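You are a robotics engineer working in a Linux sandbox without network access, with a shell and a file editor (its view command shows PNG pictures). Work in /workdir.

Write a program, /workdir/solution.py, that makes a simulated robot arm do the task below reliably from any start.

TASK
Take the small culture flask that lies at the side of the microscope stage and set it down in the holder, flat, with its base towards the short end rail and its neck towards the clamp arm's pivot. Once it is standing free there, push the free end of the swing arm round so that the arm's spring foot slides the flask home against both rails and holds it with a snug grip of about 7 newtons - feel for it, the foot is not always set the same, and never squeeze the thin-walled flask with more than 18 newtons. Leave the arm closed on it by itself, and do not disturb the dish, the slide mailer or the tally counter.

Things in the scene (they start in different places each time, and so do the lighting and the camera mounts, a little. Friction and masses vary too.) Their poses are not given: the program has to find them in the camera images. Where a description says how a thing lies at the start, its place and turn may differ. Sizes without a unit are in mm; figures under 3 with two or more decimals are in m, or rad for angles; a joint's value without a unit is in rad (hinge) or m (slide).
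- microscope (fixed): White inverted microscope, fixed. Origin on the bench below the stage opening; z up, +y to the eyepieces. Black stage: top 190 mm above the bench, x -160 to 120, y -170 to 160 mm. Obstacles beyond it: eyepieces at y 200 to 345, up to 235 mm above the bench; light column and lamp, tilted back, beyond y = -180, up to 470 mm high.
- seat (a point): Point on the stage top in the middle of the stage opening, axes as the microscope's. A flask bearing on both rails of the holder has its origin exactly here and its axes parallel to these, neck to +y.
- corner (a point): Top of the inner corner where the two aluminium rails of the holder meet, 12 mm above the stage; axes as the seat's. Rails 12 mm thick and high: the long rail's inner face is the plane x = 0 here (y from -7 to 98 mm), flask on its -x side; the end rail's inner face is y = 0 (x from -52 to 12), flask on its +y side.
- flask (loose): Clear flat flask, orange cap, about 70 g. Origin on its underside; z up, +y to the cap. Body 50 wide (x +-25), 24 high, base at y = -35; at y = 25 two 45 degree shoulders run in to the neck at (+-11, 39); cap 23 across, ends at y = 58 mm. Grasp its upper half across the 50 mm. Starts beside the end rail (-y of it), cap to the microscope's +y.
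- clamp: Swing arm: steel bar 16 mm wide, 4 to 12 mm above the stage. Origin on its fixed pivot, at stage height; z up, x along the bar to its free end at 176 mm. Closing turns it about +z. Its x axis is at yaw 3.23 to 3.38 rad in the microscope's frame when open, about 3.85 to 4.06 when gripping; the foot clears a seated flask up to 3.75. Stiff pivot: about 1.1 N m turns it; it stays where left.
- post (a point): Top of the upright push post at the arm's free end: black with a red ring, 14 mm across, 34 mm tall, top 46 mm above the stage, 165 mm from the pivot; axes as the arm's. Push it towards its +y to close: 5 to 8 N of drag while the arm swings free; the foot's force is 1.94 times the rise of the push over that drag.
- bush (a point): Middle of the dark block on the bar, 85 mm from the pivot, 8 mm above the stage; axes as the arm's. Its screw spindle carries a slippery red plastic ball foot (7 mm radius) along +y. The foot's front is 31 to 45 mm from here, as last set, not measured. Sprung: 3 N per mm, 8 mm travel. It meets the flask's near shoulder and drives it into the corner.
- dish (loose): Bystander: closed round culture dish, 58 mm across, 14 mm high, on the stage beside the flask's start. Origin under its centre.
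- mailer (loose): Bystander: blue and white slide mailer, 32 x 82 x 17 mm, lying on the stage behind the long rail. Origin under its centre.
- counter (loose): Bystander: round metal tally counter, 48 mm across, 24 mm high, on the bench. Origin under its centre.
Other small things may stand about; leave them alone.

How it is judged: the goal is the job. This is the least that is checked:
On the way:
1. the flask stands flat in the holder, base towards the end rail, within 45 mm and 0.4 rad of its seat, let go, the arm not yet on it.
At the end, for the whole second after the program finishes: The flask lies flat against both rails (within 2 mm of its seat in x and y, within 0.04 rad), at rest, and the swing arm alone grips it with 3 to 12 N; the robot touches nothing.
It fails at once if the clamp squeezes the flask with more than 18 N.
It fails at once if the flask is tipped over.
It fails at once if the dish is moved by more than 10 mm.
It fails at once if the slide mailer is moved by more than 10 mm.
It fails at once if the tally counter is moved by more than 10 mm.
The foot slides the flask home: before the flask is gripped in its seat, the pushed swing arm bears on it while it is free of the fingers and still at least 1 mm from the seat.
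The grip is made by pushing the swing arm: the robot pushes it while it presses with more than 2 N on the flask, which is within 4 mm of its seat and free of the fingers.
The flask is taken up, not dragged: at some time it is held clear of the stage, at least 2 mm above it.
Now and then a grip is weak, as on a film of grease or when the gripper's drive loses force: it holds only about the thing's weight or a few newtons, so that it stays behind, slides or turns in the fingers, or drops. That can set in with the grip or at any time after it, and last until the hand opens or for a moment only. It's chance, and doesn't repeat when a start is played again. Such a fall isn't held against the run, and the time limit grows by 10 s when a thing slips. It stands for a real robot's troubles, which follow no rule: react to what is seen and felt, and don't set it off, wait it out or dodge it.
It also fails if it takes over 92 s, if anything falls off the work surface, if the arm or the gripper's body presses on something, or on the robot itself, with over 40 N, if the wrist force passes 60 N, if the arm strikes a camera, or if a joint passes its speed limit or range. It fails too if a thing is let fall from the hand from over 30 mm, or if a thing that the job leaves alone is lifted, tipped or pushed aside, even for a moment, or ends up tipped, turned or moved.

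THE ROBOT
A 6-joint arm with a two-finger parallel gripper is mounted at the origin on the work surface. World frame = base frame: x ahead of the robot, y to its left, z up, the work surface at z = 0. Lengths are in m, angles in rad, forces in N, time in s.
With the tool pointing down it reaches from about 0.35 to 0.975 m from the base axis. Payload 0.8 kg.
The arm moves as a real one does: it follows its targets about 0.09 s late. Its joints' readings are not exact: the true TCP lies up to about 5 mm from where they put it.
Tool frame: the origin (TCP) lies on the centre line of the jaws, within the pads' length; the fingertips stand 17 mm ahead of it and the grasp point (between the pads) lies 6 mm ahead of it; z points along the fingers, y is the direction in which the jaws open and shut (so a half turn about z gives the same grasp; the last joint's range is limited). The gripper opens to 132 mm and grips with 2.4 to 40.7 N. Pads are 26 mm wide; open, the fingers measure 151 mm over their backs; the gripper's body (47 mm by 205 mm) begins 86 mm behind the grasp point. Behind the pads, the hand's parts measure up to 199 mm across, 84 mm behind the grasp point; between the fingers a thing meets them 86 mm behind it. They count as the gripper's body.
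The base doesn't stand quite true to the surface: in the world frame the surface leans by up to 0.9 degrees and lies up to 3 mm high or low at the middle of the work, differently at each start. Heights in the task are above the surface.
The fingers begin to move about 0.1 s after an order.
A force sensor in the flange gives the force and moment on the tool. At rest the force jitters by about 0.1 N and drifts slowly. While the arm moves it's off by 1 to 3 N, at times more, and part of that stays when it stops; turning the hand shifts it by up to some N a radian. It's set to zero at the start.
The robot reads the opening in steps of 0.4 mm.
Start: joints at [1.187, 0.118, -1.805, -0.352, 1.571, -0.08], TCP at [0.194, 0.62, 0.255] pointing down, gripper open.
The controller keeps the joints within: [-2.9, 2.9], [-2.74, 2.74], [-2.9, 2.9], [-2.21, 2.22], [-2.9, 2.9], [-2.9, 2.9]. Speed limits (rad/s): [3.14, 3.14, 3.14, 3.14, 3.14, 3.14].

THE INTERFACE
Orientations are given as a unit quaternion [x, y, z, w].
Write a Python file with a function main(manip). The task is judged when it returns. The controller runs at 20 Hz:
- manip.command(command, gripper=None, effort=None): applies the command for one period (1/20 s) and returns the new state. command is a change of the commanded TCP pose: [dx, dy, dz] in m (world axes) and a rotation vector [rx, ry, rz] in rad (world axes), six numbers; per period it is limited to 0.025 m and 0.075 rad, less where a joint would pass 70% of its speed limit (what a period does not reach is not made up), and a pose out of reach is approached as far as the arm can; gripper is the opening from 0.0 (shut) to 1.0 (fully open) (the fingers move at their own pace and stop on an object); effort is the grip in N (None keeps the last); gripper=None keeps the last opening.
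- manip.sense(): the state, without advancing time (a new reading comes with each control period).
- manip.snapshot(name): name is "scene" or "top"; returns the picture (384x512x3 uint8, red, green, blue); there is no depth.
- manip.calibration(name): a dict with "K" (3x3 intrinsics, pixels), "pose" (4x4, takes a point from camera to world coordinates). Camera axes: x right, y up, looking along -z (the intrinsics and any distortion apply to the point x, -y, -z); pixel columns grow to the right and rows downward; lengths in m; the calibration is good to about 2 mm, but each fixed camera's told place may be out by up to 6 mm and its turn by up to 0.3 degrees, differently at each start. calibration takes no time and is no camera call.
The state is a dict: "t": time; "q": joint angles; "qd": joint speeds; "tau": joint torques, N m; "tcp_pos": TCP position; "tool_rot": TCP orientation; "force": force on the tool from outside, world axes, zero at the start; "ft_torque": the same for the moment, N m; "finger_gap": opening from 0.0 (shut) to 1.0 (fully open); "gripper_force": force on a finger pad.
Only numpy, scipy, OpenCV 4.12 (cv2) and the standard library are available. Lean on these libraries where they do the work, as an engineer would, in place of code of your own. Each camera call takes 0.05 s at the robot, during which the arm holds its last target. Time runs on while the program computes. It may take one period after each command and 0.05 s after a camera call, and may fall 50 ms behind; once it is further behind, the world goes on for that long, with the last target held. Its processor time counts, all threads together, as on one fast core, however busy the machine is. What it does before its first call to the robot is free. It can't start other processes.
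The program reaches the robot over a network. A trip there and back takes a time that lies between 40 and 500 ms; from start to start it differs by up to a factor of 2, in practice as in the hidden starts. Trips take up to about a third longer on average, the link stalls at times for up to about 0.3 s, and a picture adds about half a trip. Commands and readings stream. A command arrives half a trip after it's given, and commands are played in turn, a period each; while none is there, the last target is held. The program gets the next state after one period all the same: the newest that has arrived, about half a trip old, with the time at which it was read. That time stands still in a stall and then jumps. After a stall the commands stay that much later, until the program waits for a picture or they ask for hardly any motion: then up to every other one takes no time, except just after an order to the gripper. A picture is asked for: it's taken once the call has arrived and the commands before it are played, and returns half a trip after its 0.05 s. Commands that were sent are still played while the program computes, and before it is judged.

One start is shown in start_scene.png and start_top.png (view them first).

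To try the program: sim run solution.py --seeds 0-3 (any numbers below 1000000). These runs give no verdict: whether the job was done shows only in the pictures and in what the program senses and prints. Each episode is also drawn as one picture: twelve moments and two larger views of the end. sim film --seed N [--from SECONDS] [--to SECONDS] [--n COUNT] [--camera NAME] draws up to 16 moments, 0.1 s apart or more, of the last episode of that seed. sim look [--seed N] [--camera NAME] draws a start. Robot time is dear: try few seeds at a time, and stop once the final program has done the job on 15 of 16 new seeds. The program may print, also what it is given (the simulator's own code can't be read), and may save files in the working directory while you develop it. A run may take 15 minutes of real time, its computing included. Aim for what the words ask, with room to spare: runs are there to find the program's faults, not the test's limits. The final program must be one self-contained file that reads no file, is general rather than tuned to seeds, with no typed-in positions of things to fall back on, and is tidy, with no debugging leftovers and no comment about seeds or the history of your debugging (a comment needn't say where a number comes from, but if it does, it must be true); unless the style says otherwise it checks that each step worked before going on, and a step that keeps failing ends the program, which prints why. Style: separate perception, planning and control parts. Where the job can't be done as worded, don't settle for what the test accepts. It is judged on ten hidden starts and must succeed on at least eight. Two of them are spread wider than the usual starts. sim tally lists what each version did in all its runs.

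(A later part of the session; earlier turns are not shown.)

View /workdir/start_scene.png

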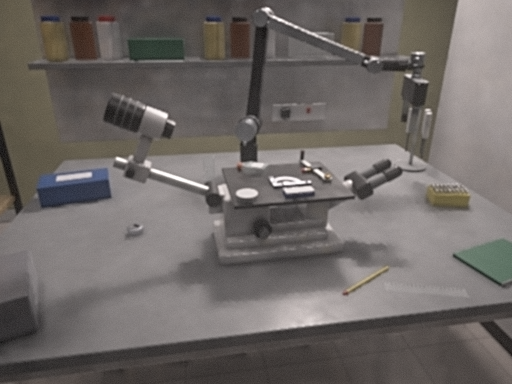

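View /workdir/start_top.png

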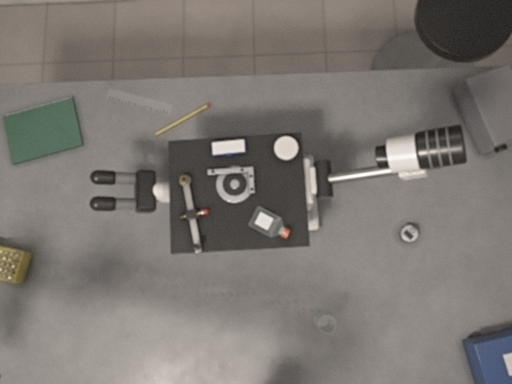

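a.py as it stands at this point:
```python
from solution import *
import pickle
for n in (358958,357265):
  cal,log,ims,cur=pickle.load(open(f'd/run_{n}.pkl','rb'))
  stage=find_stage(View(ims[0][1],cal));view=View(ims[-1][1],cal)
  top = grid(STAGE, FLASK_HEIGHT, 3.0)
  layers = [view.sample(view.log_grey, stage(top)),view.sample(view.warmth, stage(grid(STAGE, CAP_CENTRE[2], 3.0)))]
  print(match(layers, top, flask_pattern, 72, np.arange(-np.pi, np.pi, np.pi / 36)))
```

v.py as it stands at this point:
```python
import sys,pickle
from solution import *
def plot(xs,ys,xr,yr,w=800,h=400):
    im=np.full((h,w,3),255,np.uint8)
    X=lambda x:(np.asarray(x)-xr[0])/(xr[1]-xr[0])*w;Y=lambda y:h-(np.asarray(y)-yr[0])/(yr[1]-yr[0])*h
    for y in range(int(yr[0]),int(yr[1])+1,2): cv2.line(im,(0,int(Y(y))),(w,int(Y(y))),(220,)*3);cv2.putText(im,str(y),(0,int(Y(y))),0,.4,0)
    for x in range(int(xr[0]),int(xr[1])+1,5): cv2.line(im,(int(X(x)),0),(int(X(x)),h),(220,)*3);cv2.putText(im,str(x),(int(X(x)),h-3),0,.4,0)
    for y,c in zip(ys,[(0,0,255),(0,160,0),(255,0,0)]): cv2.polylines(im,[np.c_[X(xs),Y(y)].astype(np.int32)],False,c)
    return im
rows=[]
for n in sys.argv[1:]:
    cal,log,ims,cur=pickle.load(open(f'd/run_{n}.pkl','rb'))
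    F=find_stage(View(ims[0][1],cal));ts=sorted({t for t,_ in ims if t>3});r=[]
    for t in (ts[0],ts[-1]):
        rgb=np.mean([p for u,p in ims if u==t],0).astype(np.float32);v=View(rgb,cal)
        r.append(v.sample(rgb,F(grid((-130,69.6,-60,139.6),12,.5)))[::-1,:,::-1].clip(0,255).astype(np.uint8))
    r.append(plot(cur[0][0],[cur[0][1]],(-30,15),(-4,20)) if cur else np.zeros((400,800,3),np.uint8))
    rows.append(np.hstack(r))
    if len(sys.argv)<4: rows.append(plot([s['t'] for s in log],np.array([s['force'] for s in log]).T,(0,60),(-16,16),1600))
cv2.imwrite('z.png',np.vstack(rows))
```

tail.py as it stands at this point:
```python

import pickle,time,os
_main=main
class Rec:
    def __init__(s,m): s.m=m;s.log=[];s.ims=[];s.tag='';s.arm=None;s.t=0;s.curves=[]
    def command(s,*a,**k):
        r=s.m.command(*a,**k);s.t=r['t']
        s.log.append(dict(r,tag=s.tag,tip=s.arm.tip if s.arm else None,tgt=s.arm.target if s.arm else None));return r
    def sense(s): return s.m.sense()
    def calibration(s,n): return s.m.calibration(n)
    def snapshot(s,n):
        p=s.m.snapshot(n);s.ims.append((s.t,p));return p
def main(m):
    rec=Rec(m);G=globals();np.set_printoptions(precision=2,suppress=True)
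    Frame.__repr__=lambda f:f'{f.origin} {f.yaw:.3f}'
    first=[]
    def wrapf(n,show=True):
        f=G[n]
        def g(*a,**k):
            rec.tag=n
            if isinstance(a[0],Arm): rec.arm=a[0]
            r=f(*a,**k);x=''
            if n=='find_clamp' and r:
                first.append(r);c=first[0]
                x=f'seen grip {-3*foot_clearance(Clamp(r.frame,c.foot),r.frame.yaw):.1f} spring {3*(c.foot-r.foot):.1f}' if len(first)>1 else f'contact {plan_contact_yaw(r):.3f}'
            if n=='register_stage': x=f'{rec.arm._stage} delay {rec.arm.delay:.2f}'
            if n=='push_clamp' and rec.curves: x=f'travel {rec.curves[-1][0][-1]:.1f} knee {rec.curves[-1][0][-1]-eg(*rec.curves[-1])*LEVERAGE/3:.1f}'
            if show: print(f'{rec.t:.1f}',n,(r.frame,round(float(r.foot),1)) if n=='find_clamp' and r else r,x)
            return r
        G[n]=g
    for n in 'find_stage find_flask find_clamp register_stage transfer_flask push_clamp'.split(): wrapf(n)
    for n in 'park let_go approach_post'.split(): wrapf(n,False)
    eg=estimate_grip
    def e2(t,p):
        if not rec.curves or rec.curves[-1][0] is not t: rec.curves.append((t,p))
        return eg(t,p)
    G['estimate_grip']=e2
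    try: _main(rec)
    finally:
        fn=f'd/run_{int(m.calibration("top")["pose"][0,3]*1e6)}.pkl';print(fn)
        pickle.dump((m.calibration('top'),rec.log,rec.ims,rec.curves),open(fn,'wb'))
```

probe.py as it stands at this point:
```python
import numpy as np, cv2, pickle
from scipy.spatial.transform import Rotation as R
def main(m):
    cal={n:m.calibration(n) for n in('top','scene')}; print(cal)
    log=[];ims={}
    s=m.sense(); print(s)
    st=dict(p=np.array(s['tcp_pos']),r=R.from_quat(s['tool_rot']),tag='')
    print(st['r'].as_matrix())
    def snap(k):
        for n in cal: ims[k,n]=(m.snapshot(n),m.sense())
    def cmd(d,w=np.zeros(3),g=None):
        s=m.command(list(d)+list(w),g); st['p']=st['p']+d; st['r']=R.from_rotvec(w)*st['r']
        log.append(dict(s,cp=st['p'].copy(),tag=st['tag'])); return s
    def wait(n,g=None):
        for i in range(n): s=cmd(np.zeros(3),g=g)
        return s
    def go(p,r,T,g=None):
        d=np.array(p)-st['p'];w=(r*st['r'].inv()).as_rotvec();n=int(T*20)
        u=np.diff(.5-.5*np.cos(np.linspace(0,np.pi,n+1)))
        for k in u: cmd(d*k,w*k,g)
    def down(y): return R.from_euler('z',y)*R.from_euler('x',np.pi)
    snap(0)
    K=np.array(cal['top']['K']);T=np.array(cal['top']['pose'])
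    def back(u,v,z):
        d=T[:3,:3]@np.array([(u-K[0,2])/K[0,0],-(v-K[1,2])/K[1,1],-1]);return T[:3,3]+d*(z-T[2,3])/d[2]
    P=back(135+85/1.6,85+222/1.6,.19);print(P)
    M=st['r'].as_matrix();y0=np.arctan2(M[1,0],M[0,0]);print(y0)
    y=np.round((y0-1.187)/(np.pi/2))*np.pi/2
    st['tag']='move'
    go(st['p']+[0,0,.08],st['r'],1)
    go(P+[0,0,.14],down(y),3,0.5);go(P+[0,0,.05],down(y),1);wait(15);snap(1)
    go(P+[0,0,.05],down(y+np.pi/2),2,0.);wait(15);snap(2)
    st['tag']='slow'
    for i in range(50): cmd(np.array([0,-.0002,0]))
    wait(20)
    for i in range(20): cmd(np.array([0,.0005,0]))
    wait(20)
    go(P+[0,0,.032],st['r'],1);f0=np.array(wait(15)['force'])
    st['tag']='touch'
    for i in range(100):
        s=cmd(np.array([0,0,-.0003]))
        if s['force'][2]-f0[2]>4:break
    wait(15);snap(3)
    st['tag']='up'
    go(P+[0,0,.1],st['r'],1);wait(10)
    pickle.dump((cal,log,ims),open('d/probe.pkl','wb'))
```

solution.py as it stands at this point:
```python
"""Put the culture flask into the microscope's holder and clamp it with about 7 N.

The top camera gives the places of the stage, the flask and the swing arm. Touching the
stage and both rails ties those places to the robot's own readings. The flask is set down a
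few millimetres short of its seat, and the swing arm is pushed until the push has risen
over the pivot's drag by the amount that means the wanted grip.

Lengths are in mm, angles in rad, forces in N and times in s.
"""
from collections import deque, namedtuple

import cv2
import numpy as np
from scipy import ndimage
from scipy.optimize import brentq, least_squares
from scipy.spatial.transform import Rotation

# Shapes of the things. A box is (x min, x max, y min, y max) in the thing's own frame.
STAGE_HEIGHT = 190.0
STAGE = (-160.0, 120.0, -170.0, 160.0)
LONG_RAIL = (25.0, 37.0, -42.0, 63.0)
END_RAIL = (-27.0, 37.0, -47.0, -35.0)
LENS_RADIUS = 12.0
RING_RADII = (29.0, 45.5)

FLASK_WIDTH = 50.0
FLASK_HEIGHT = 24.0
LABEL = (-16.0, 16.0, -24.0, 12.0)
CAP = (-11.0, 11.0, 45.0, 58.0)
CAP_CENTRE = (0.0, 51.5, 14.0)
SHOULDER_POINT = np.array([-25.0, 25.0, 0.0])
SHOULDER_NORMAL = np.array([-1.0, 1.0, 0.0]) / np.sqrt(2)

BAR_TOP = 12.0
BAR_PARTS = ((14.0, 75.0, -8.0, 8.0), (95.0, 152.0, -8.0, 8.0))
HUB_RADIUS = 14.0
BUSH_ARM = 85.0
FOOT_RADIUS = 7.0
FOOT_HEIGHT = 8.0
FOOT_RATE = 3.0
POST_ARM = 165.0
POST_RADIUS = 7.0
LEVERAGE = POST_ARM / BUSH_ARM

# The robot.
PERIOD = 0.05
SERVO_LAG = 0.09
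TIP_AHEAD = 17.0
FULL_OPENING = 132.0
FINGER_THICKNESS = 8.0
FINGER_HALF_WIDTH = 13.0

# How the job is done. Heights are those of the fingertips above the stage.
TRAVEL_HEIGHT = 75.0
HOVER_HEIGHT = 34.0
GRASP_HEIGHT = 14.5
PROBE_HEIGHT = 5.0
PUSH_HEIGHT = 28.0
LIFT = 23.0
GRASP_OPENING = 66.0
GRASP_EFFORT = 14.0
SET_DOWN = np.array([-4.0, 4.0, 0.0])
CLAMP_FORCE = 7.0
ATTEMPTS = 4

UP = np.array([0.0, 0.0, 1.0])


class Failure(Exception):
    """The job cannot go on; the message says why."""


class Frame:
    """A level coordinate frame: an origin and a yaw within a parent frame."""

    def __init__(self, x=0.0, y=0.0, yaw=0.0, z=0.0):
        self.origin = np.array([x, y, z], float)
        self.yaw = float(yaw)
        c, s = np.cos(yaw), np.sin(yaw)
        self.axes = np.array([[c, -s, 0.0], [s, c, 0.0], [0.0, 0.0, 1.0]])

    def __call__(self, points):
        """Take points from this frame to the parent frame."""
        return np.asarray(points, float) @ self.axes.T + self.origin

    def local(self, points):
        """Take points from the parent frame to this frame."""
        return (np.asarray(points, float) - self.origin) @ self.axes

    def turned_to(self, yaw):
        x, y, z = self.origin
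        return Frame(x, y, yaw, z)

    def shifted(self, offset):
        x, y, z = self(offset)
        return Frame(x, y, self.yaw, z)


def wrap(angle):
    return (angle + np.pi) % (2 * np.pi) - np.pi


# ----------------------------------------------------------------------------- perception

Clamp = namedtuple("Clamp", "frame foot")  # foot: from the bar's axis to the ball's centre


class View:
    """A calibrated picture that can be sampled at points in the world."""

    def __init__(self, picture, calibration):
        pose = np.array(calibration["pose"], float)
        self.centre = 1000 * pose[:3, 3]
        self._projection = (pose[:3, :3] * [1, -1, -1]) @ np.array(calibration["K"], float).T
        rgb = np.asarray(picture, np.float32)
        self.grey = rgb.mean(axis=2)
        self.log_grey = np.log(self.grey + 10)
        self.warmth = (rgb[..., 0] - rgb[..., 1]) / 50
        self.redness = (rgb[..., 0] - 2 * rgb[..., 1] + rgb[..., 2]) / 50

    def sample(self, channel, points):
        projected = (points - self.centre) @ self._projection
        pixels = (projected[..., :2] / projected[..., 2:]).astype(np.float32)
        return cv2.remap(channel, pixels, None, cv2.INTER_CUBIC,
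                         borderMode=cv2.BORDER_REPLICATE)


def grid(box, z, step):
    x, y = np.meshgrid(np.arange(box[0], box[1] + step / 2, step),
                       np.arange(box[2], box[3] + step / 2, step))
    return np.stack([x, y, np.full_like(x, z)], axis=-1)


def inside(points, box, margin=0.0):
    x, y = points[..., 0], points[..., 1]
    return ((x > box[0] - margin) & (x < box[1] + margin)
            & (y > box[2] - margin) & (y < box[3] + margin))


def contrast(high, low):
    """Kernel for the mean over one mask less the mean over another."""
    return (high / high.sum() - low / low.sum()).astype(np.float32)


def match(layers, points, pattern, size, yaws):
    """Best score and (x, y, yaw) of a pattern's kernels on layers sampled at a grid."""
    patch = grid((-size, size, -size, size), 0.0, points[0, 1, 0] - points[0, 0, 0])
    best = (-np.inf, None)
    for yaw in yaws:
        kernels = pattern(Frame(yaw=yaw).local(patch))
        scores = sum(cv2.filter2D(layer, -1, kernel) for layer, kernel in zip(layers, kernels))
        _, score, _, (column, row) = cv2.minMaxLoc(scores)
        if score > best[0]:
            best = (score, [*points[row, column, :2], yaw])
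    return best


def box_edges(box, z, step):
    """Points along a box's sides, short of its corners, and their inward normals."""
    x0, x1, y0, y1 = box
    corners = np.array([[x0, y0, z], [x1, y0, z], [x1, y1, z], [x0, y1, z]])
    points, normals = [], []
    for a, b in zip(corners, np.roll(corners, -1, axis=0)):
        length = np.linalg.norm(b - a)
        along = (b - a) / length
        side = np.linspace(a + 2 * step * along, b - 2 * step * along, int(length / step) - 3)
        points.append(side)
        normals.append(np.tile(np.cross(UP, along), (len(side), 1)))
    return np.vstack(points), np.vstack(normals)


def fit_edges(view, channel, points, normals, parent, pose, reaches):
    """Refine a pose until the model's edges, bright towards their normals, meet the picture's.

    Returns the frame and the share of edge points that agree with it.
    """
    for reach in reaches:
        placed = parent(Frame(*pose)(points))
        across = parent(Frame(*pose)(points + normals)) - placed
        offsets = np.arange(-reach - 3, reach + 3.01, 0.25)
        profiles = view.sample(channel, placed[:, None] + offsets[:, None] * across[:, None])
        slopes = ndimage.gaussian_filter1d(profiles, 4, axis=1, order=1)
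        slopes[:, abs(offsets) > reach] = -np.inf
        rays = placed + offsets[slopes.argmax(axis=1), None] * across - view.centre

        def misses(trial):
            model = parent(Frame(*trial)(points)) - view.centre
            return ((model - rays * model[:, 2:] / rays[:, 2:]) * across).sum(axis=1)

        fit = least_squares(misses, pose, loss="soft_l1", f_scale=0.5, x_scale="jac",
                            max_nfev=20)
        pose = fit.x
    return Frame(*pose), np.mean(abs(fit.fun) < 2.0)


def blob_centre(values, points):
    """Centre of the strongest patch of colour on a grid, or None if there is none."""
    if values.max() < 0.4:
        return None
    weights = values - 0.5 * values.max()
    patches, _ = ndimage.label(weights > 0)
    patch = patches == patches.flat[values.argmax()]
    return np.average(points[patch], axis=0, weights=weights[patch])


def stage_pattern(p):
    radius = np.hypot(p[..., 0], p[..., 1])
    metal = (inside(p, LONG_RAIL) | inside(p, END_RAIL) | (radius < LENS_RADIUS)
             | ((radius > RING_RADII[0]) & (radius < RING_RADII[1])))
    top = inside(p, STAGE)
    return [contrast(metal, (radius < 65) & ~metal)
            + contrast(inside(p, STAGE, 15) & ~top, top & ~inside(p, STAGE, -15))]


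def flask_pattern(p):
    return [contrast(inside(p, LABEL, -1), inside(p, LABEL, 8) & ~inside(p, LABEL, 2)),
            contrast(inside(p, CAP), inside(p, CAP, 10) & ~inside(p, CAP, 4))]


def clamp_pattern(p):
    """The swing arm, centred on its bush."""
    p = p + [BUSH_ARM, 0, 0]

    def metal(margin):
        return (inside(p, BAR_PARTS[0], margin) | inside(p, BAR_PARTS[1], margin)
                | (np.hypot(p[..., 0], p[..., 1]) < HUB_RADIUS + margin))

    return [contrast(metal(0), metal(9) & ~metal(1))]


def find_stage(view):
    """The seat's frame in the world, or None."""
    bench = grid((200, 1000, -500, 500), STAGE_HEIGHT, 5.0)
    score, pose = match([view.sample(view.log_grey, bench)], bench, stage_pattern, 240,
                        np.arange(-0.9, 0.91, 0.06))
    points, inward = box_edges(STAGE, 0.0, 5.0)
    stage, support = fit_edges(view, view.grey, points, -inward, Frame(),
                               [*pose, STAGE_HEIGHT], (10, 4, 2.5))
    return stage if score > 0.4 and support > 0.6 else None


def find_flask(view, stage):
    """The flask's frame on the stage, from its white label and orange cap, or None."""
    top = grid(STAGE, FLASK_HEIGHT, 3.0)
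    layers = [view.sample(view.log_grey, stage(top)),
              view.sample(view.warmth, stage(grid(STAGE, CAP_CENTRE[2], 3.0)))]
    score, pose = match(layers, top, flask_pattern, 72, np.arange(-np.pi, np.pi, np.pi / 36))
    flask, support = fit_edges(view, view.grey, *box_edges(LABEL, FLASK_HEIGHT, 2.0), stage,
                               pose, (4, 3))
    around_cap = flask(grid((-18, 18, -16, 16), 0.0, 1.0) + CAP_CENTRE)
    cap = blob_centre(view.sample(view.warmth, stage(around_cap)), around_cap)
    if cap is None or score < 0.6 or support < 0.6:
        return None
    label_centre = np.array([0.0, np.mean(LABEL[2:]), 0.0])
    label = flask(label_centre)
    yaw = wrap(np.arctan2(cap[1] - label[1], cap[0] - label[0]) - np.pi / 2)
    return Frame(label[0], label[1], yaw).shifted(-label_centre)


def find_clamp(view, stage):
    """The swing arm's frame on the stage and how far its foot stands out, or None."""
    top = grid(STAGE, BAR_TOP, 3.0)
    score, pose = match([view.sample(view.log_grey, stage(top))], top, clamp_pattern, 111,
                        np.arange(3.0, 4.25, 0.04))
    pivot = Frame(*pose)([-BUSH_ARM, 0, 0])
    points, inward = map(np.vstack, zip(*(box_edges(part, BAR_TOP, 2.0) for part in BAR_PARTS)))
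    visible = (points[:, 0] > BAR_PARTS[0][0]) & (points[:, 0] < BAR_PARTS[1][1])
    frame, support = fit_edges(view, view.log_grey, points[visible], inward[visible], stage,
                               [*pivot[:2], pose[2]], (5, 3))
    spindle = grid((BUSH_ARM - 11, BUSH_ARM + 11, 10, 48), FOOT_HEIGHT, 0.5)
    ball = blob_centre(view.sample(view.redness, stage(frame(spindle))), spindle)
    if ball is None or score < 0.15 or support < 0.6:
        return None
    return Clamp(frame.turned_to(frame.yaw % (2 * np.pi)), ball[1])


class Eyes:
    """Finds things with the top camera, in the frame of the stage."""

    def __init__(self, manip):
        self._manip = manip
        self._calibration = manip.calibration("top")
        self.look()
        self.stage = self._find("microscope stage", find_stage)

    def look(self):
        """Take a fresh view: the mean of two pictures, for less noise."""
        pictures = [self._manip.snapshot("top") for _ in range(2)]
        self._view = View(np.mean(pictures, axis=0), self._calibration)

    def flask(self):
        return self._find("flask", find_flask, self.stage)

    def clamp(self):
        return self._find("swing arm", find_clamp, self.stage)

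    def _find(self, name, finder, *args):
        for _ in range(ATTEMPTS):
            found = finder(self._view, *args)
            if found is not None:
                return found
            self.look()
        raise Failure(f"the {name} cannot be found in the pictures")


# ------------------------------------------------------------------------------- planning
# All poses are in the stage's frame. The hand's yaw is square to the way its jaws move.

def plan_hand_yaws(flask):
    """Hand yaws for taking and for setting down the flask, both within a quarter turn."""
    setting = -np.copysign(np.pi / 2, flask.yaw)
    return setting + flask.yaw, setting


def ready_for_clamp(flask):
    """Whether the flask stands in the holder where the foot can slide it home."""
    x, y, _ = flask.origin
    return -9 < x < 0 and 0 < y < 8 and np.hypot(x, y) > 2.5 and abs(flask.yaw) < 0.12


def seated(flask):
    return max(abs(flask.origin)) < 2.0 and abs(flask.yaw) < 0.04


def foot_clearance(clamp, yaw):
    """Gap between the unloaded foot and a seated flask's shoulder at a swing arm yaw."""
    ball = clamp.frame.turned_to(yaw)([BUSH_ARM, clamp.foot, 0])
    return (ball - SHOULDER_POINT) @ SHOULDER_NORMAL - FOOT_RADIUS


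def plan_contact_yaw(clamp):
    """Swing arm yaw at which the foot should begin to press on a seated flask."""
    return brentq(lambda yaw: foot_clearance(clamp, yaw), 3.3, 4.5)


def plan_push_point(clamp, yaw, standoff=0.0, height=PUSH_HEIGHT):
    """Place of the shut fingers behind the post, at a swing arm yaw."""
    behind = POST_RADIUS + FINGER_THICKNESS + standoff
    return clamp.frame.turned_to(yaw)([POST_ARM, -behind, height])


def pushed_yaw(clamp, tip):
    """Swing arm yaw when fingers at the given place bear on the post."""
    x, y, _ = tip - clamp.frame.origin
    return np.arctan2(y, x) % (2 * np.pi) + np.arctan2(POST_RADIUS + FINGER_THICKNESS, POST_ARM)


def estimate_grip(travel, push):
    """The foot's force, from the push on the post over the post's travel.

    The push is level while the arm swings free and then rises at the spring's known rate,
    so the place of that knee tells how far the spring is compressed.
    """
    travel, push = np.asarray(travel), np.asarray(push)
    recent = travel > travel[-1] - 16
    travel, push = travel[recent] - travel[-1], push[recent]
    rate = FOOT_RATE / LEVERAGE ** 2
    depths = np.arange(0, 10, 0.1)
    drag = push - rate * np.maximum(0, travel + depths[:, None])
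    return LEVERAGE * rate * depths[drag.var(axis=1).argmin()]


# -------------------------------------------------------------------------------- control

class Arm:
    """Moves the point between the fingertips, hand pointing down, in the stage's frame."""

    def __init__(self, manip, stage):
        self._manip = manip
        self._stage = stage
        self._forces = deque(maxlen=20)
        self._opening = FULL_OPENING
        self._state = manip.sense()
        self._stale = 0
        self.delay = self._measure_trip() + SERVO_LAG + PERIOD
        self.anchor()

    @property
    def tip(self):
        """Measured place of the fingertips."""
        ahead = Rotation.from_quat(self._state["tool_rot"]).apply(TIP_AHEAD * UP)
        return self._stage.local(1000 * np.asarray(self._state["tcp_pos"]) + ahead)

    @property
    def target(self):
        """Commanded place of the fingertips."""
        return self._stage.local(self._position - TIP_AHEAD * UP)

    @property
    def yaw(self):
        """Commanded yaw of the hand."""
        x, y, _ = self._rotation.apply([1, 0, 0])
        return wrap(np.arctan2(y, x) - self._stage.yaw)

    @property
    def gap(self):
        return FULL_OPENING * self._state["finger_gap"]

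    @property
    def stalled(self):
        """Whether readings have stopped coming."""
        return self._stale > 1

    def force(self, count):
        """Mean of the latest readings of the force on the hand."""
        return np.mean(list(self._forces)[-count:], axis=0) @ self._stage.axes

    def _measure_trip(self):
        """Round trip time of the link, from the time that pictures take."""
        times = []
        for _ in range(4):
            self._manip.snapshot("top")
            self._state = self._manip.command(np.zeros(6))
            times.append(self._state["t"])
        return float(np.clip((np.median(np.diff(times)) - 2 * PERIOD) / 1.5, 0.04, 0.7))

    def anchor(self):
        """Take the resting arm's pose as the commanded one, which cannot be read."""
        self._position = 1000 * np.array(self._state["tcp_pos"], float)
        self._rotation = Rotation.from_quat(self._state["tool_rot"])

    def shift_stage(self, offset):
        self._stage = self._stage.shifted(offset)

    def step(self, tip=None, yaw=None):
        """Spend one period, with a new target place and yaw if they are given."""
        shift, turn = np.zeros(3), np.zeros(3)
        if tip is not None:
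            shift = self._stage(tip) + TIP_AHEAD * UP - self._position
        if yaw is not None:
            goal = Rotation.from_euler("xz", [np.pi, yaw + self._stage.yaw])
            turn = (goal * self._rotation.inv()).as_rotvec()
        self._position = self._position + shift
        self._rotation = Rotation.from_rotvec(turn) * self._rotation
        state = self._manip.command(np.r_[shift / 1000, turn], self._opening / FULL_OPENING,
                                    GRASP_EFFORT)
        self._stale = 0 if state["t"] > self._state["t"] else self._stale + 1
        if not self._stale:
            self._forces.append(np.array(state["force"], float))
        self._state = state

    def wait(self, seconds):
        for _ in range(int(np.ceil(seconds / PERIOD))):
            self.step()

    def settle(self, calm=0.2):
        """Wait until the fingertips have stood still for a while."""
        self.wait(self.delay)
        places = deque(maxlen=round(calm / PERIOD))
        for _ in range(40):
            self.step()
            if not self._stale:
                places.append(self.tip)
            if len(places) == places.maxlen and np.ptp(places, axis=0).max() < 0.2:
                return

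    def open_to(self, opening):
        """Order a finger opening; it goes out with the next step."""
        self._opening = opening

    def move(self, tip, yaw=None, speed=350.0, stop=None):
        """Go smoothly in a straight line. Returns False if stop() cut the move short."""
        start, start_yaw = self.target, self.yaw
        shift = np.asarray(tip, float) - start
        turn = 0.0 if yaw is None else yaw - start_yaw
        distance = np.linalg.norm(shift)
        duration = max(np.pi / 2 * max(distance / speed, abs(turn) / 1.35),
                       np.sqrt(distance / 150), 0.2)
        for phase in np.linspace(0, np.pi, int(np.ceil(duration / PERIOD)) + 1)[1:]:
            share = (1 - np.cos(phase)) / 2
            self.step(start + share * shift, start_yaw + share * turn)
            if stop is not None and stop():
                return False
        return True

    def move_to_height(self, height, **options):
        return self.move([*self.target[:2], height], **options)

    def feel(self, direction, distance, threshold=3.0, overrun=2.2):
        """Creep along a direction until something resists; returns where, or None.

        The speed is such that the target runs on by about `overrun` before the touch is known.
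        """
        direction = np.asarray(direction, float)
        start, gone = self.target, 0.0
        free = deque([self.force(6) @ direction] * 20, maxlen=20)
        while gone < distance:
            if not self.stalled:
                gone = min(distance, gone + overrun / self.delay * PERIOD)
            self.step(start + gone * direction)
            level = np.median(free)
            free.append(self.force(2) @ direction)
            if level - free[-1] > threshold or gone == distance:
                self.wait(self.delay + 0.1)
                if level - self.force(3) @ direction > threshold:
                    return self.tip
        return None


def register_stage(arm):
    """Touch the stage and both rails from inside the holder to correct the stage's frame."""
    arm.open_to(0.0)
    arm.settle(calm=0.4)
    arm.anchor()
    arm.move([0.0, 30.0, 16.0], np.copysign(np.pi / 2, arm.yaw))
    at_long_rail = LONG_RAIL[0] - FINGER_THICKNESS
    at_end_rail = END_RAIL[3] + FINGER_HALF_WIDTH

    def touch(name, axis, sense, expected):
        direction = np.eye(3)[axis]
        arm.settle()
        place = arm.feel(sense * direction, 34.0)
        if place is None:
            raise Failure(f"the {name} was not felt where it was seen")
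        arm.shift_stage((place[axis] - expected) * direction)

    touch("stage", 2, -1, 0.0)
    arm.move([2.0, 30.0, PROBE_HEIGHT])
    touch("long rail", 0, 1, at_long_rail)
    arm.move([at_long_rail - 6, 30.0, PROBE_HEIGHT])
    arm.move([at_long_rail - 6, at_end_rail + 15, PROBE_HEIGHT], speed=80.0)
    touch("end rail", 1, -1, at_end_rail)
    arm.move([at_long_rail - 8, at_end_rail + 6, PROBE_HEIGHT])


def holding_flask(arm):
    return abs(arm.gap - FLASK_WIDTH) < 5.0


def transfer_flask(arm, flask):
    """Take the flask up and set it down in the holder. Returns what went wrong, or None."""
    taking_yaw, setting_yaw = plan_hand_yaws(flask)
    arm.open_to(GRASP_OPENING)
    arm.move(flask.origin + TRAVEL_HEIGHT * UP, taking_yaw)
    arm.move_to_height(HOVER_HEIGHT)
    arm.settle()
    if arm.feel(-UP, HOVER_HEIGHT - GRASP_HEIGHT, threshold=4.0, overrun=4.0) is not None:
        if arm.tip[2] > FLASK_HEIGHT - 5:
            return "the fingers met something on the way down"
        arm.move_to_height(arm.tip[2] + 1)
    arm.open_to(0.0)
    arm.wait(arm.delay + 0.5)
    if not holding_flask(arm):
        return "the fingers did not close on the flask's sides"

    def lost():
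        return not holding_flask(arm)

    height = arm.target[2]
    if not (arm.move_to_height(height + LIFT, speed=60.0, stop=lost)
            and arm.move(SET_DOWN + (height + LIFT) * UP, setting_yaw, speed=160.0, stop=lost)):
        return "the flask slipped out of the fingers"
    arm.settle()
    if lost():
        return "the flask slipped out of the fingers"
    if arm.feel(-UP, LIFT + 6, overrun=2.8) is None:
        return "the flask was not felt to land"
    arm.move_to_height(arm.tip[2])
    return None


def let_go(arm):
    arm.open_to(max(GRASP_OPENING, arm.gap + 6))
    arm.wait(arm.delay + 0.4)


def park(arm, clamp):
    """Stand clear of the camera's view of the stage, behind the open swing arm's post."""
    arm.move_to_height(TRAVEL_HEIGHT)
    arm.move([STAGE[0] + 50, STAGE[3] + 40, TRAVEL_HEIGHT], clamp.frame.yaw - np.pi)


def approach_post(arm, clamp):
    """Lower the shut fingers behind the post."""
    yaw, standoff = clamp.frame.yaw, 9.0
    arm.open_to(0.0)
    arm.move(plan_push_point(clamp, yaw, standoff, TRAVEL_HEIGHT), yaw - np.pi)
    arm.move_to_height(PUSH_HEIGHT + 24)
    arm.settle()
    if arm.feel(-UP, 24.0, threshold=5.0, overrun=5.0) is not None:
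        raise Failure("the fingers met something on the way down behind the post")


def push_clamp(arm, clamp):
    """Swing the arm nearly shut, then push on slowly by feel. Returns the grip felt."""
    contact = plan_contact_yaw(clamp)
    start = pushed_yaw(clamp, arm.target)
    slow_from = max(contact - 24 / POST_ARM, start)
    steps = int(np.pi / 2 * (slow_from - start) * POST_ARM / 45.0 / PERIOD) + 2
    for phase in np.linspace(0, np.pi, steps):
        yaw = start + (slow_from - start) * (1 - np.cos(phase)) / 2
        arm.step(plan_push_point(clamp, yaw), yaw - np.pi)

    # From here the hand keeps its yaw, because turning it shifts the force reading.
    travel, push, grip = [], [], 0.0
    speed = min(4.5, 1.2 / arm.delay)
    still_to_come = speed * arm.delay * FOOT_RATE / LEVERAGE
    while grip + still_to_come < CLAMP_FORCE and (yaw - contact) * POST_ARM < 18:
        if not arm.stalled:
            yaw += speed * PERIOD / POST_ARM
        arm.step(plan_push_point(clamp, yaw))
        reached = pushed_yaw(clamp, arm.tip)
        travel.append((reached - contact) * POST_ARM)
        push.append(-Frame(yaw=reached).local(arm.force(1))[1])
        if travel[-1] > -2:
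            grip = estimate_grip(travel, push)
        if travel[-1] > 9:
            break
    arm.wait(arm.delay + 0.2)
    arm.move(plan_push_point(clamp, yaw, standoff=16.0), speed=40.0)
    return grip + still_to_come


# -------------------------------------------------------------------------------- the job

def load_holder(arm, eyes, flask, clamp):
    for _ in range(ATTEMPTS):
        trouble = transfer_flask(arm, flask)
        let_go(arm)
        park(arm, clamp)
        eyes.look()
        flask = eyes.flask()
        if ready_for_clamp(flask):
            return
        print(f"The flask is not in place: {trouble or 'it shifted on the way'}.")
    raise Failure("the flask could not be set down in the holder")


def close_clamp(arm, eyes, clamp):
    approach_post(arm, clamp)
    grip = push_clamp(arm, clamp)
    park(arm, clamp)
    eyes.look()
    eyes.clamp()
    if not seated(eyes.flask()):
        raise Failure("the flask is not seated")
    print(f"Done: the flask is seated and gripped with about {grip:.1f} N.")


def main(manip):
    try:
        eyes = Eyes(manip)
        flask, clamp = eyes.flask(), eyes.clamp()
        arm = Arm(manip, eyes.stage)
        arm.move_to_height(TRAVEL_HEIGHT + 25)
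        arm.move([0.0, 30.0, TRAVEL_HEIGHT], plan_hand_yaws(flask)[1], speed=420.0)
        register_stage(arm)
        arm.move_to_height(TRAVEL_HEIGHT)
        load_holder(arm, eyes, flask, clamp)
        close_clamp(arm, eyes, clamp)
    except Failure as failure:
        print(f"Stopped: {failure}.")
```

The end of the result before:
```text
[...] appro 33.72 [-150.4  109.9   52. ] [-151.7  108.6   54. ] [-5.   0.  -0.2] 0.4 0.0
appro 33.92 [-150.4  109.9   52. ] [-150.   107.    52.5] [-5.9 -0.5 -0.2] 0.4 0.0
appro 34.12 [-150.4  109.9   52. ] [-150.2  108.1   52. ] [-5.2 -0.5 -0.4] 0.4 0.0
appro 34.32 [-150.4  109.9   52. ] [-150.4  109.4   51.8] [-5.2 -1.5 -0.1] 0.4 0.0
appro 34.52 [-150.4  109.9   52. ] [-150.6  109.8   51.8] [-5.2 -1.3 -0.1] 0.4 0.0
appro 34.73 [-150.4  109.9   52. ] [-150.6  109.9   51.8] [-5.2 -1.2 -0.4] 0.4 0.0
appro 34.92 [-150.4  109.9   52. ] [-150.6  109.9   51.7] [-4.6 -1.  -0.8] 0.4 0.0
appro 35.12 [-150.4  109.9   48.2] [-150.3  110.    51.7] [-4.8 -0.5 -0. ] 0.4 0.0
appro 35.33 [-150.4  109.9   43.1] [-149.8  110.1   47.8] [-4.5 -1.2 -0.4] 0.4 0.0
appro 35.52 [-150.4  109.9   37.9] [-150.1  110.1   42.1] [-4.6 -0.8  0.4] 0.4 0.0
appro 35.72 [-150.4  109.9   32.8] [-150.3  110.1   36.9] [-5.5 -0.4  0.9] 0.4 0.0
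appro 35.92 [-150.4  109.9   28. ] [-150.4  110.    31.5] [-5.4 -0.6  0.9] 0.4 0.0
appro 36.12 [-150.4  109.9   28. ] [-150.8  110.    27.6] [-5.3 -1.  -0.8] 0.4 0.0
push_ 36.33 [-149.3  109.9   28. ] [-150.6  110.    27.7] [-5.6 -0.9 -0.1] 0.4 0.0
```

```bash
cd /workdir; cat > ed.py <<'E'
class Ed:
    def __init__(s,f='solution.py'): s.f=f;s.s=open(f).read()
    def rep(s,a,b):
        assert s.s.count(a)==1,(s.s.count(a),a); s.s=s.s.replace(a,b)
    def span(s,a,b,new):
        i=s.s.index(a);j=s.s.index(b,i+1) if b else len(s.s); s.s=s.s[:i]+new+s.s[j:]
    def save(s): open(s.f,'w').write(s.s)
E
python3 - <<'E'
from ed import Ed
e=Ed()
e.rep('CAP = (-11.0, 11.0, 45.0, 58.0)\nCAP_CENTRE = (0.0, 51.5, 14.0)','CAP_CENTRE = np.array([0.0, 51.5, 14.0])')
e.rep('FOOT_RATE = 3.0\n','FOOT_RED_SHIFT = 1.1  # the spindle hides part of the ball, so its red looks further out\nFOOT_RATE = 3.0\n')
e.rep('PERIOD = 0.05\n','START_TCP = (194.0, 620.0, 255.0)\nSTART_YAW = 1.267\nPERIOD = 0.05\n')
e.rep('FINGER_THICKNESS = 8.0\n','TIP_THICKNESS = 8.0\nFINGER_THICKNESS = 9.5\n')
e.rep('GRASP_HEIGHT = 14.5','GRASP_HEIGHT = 15.5')
e.rep('LIFT = 23.0','LIFT = 22.0')
e.rep('SET_DOWN = np.array([-4.0, 4.0, 0.0])','SET_DOWN = np.array([-4.5, 3.5, 0.0])\nLANDING_SLOPE = np.array([0.15, -0.3, -1.0])')
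e.span('def match(','def box_edges','''def match(image, points, pattern, size, yaws):
    """Best score and (x, y, yaw) of a pattern's kernel on an image sampled at a grid."""
    patch = grid((-size, size, -size, size), 0.0, points[0, 1, 0] - points[0, 0, 0])
    best = (-np.inf, None)
    for yaw in yaws:
        scores = cv2.filter2D(image, -1, pattern(Frame(yaw=yaw).local(patch)))
        _, score, _, (column, row) = cv2.minMaxLoc(scores)
        if score > best[0]:
            best = (score, [*points[row, column, :2], yaw])
    return best


''')
e.span('    return [contrast(metal, (radius','def clamp_pattern','''    return (contrast(metal, (radius < 65) & ~metal)
            + contrast(inside(p, STAGE, 15) & ~top, top & ~inside(p, STAGE, -15)))


''')
e.rep('[contrast(metal(0), metal(9) & ~metal(1))]','contrast(metal(0), metal(9) & ~metal(1))')
e.rep('[view.sample(view.log_grey, bench)]','view.sample(view.log_grey, bench)')
e.span('def find_flask','def find_clamp','''def find_caps(view, stage):
    """Places on the stage of the few most orange patches, and how orange each is."""
    area = grid(np.add(STAGE, (-20, 20, -20, 20)), CAP_CENTRE[2], 1.5)
    warmth = view.sample(view.warmth, stage(area))
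    warmth = ndimage.gaussian_filter(warmth - np.median(warmth), 3)
    peaks = (warmth == ndimage.maximum_filter(warmth, 13)) & (warmth > 0.25)
    return sorted(zip(area[peaks], warmth[peaks]), key=lambda peak: -peak[1])[:4]


def match_label(view, stage, cap):
    """Score and pose of the flask with this cap whose label shows best on its faintest side."""
    points, inward = box_edges(LABEL, FLASK_HEIGHT, 2.0)
    frames = [Frame(cap[0], cap[1], yaw).shifted([0, slack - CAP_CENTRE[1], 0])
              for yaw in np.arange(-np.pi, np.pi, 0.03) for slack in range(-6, 7, 2)]

    def brightness(outline):
        return view.sample(view.log_grey, stage([frame(outline) for frame in frames]))

    steps = brightness(points + 3 * inward) - brightness(points - 3 * inward)
    scores = np.min([np.median(steps[:, inward @ side > 0.5], axis=1)
                     for side in np.unique(inward, axis=0)], axis=0)
    best = frames[scores.argmax()]
    return scores.max(), [*best.origin[:2], best.yaw]


def find_flask(view, stage):
    """The flask's frame on the stage, from its orange cap and white label, or None."""
    candidates = [(0.0, None)]
    for cap, warmth in find_caps(view, stage):
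        score, pose = match_label(view, stage, cap)
        candidates.append((score * warmth, pose))
    score, pose = max(candidates, key=lambda candidate: candidate[0])
    if score < 0.02:
        return None
    flask, support = fit_edges(view, view.grey, *box_edges(LABEL, FLASK_HEIGHT, 2.0), stage,
                               pose, (4, 3))
    around_cap = flask(grid((-18, 18, -16, 16), 0.0, 1.0) + CAP_CENTRE)
    cap = blob_centre(view.sample(view.warmth, stage(around_cap)), around_cap)
    if cap is None or support < 0.7:
        return None
    label_centre = np.array([0.0, np.mean(LABEL[2:]), 0.0])
    label = flask(label_centre)
    yaw = wrap(np.arctan2(cap[1] - label[1], cap[0] - label[0]) - np.pi / 2)
    return Frame(label[0], label[1], yaw).shifted(-label_centre)


''')
e.rep('[view.sample(view.log_grey, stage(top))]','view.sample(view.log_grey, stage(top))')
e.rep('values.max() < 0.4','values.max() < 0.3')
e.rep('% (2 * np.pi)), ball[1])','% (2 * np.pi)), ball[1] - FOOT_RED_SHIFT)')
e.rep('-9 < x < 0 and 0 < y < 8 and','-10 < x < 1 and -1 < y < 7.5 and')
e.rep('''        self.delay = self._measure_trip() + SERVO_LAG + PERIOD
        self.anchor()
''','''        # The commanded pose cannot be read, so it is followed from the robot's start pose.
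        self._position = np.array(START_TCP)
        self._rotation = Rotation.from_euler("xz", [np.pi, START_YAW])
        self.delay = self._measure_trip() + SERVO_LAG + PERIOD
''')
e.span('    def anchor','    def shift_stage','')
e.rep('''    @property
    def stalled''','''    @property
    def finger_load(self):
        """Force on one finger of the empty hand; the pad reading is half of it."""
        return 2 * self._state["gripper_force"]

    @property
    def stalled''')
e.span('    def feel','def register_stage','''    def feel(self, direction, distance, threshold=3.0, overrun=2.2, empty=True):
        """Creep along a direction until something resists; returns where, or None.

        The speed is such that the target runs on by about `overrun` before the touch is known.
        The empty hand feels with its fingers as well as with its wrist.
        """
        direction = np.asarray(direction, float)
        start, gone = self.target, 0.0
        free = deque([self.force(6) @ direction] * 24, maxlen=24)

        def resisted():
            return (np.median(free) - self.force(3) @ direction > threshold
                    or empty and self.finger_load > threshold / 2)

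        while gone < distance:
            if not self.stalled:
                gone = min(distance, gone + overrun / self.delay * PERIOD)
            self.step(start + gone * direction)
            free.append(self.force(1) @ direction)
            if resisted() or gone == distance:
                self.wait(self.delay + 0.05)
                if resisted():
                    return self.tip
        return None


''')
e.rep('''    arm.open_to(0.0)
    arm.settle(calm=0.4)
    arm.anchor()
    arm.move([0.0, 30.0, 16.0], np.copysign(np.pi / 2, arm.yaw))
    at_long_rail = LONG_RAIL[0] - FINGER_THICKNESS''','''    arm.open_to(0.0)
    arm.move_to_height(TRAVEL_HEIGHT + 25)
    arm.move([-2.0, 30.0, TRAVEL_HEIGHT + 10], yaw, speed=420.0)
    arm.move_to_height(18.0)
    at_long_rail = LONG_RAIL[0] - TIP_THICKNESS''')
e.rep('def register_stage(arm):','def register_stage(arm, yaw):')
e.rep('sense * direction, 34.0','sense * direction, 42.0')
e.rep('''    arm.move([2.0, 30.0, PROBE_HEIGHT])
''','''    arm.move_to_height(PROBE_HEIGHT + 1)
    arm.wait_until(lambda: arm.tip[2] > 2)
''')
e.rep('''    arm.move([at_long_rail - 8, at_end_rail + 6, PROBE_HEIGHT])
''','''    arm.move([at_long_rail - 8, at_end_rail + 12, PROBE_HEIGHT])
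    arm.move_to_height(TRAVEL_HEIGHT)
''')
e.rep('at_end_rail + 15, PROBE','at_end_rail + 18, PROBE')
e.rep('''    def settle(''','''    def wait_until(self, condition, timeout=1.5):
        for _ in range(round(timeout / PERIOD)):
            if condition():
                return
            self.step()

    def settle(''')
e.span('    height = arm.target[2]\n','def park','''    # The slanted landing keeps the flask off the rails and the joints from sticking.
    height = arm.target[2]
    above_holder = SET_DOWN + height * UP - LIFT * LANDING_SLOPE
    if (arm.move_to_height(height + LIFT, speed=60.0, stop=lost)
            and arm.move(above_holder, setting_yaw, speed=160.0, stop=lost)):
        arm.settle()
    if lost():
        return "the flask slipped out of the fingers"
    landed = arm.feel(LANDING_SLOPE, LIFT + 6, threshold=2.2, overrun=2.4, empty=False)
    arm.move(SET_DOWN + (arm.tip[2] + 1.5) * UP)
    arm.wait(arm.delay + 0.2)
    return "the flask was not felt to land" if landed is None else None


def let_go(arm):
    for opening in np.linspace(arm.gap, max(GRASP_OPENING, arm.gap + 6), 8):
        arm.open_to(opening)
        arm.step()
    arm.wait(arm.delay + 0.1)


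''')
e.span('def push_clamp','# ------------','''def push_clamp(arm, clamp):
    """Push the post round, slowly towards the end, until the grip is felt; returns the grip."""
    contact = plan_contact_yaw(clamp)
    yaw = pushed_yaw(clamp, arm.target)
    creep = min(5.0, 1.3 / arm.delay)
    travel, push = [], []
    grip = 0.0
    while grip < CLAMP_FORCE - 0.7:
        reached = pushed_yaw(clamp, arm.tip)
        beyond = (reached - contact) * POST_ARM
        if beyond > 14 or (yaw - reached) * POST_ARM > 35:
            break
        if beyond > -20 and not arm.stalled:
            travel.append(beyond)
            push.append(arm.finger_load)
            grip = estimate_grip(travel, push)
        if not arm.stalled:
            speed = np.clip(0.4 * (-beyond - 18) / arm.delay, creep, 35.0)
            yaw += speed * PERIOD / POST_ARM
        arm.step(plan_push_point(clamp, yaw), min(yaw, contact + 0.02) - np.pi)
    arm.wait(arm.delay + 0.1)
    reached = pushed_yaw(clamp, arm.tip)
    for _ in range(3):
        arm.step()
        travel.append((reached - contact) * POST_ARM)
        push.append(arm.finger_load)
    arm.move(plan_push_point(clamp, reached, standoff=14.0), speed=60.0)
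    arm.wait_until(lambda: arm.finger_load < 0.3)
    return estimate_grip(travel, push)


''')
e.rep('''    return LEVERAGE * rate * depths[drag.var(axis=1).argmin()]''','''    depth = depths[drag.var(axis=1).argmin()]
    free = push[travel <= -depth]
    if travel[0] > -8 or len(free) < 3:
        return 0.0
    return LEVERAGE * (push[-3:].mean() - np.median(free))''')
e.span('        arm.move_to_height(TRAVEL_HEIGHT + 25)\n        arm.move([0.0','        load_holder','        register_stage(arm, plan_hand_yaws(flask)[1])\n')
e.save()
e=Ed('v.py')
e.rep("r.append(plot(cur[0][0],[cur[0][1]],(-30,15),(-4,20)) if","""if cur:
        P=[s for s in log if s['tag']=='push_clamp'];k=int(np.argmax([s['gripper_force'] for s in P[60:]]))+60
        c=find_clamp(View(ims[0][1],cal),F);c0=plan_contact_yaw(c)
        ys=np.array([pushed_yaw(c,s['tip']) for s in P[1:k+2]]);f0=np.mean([s['force'] for s in P[-2:]],0)
        w=[-Frame(yaw=y+F.yaw).local(s['force']-f0)[1] for y,s in zip(ys,P)]
    r.append(plot((ys-c0)*165,[[2*s['gripper_force'] for s in P[:k+1]],w],(-40,15),(0,16)) if""")
e.save()
E
cat > a.py <<'E'
import solution as S
from solution import *
import pickle,glob,time
np.set_printoptions(precision=1,suppress=True)
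Frame.__repr__=lambda f:f'{f.origin} {f.yaw:.3f}'
def t(n,v,F):
    t0=time.time();f=find_flask(v,F);t0=time.time()-t0
    print(n,f,[(round(float(w),2),round(float(match_label(v,F,c)[0]),2)) for c,w in find_caps(v,F)],round(t0,2))
cal=pickle.load(open('d/probe.pkl','rb'))[0]['top']
for s in range(24):
    v=View(cv2.imread(f'd/top_{s}.png')[:,:,::-1],cal);t(s,v,find_stage(v))
for n in glob.glob('d/run*'):
  cal,log,ims,cur=pickle.load(open(n,'rb'));t(n,View(ims[-1][1],cal),find_stage(View(ims[0][1],cal)))
E
python3 a.py
```

```text
0 [-99.8 -97.    0. ] -0.847 [(0.89, 0.53), (0.73, 0.02), (0.3, 0.1), (0.25, 0.05)] 0.24
1 [-78.6 -96.4   0. ] -1.411 [(1.07, 0.49), (0.86, 0.02), (0.3, 0.07), (0.26, 0.02)] 0.22
2 [ -31.6 -125.4    0. ] 1.448 [(0.93, 0.52), (0.56, 0.07), (0.39, 0.12), (0.35, 0.01)] 0.22
3 [ -70.4 -103.3    0. ] 2.478 [(0.85, 0.55), (0.59, 0.07), (0.38, 0.13), (0.37, 0.01)] 0.14
4 [-89.4 -23.3   0. ] 1.536 [(1.08, 0.55), (0.77, 0.05), (0.29, 0.1)] 0.11
5 [-93.9 -19.7   0. ] 0.904 [(0.98, 0.54), (0.7, 0.02), (0.28, 0.1)] 0.1
6 [ -34.4 -107.6    0. ] -1.834 [(0.86, 0.52), (0.66, 0.02), (0.25, 0.03)] 0.1
7 [ -31.4 -111.5    0. ] 0.941 [(0.84, 0.52), (0.7, 0.02), (0.36, 0.2)] 0.11
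8 [ -63.2 -131.8    0. ] 1.554 [(0.94, 0.52), (0.74, 0.03)] 0.07
9 [-100.6    0.5    0. ] 2.542 [(1.01, 0.51), (0.54, 0.03), (0.37, 0.02), (0.26, 0.02)] 0.14
10 [-101.5  -37.4    0. ] 2.469 [(0.91, 0.53), (0.6, 0.06), (0.3, 0.08)] 0.17
11 [-94.9 -78.6   0. ] 2.262 [(1.09, 0.54), (0.66, 0.02), (0.28, 0.11)] 0.13
12 [ -71.1 -121.8    0. ] -1.249 [(0.88, 0.55), (0.61, 0.03), (0.34, 0.1)] 0.1
13 [-101.3   -7.     0. ] -1.247 [(0.69, 0.5), (0.56, 0.03), (0.31, 0.1)] 0.11
14 [ -21.2 -128.6    0. ] 1.766 [(0.9, 0.54), (0.68, 0.03), (0.33, 0.18)] 0.1
15 [-81.3 -72.2   0. ] -2.691 [(0.9, 0.53), (0.63, 0.04), (0.31, 0.16)] 0.1
16 [ -53.6 -123.8    0. ] -1.837 [(0.93, 0.53), (0.64, 0.04), (0.25, 0.25)] 0.1
17 [ -88.3 -114.1    0. ] 1.912 [(0.86, 0.47), (0.62, 0.02), (0.29, 0.08)] 0.11
18 [-66.9 -85.2   0. ] -2.450 [(1.07, 0.54), (0.65, 0.03), (0.3, 0.08)] 0.11
19 [ -48.6 -117.8    0. ] -1.338 [(0.85, 0.51), (0.59, 0.02), (0.28, 0.18)] 0.1
20 [ -56.  -109.7    0. ] -2.157 [(0.9, 0.53), (0.64, 0.07), (0.27, 0.17)] 0.1
21 [-102.3  -54.4    0. ] -2.334 [(0.76, 0.48), (0.49, 0.04), (0.44, 0.16)] 0.1
22 [ -82.6 -104.2    0. ] 1.417 [(0.93, 0.54), (0.68, 0.02), (0.42, 0.19), (0.29, 0.02)] 0.13
23 [ -67.6 -109.5    0. ] -1.285 [(0.92, 0.54), (0.59, 0.04), (0.29, 0.19)] 0.1
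d/run_358958.pkl [-1.7  3.5  0. ] -0.017 [(0.7, 0.03), (0.63, 0.11), (0.26, 0.05)] 0.11
d/run_357265.pkl [0.2 0.3 0. ] -0.008 [(0.91, 0.24), (0.27, 0.09)] 0.07
```

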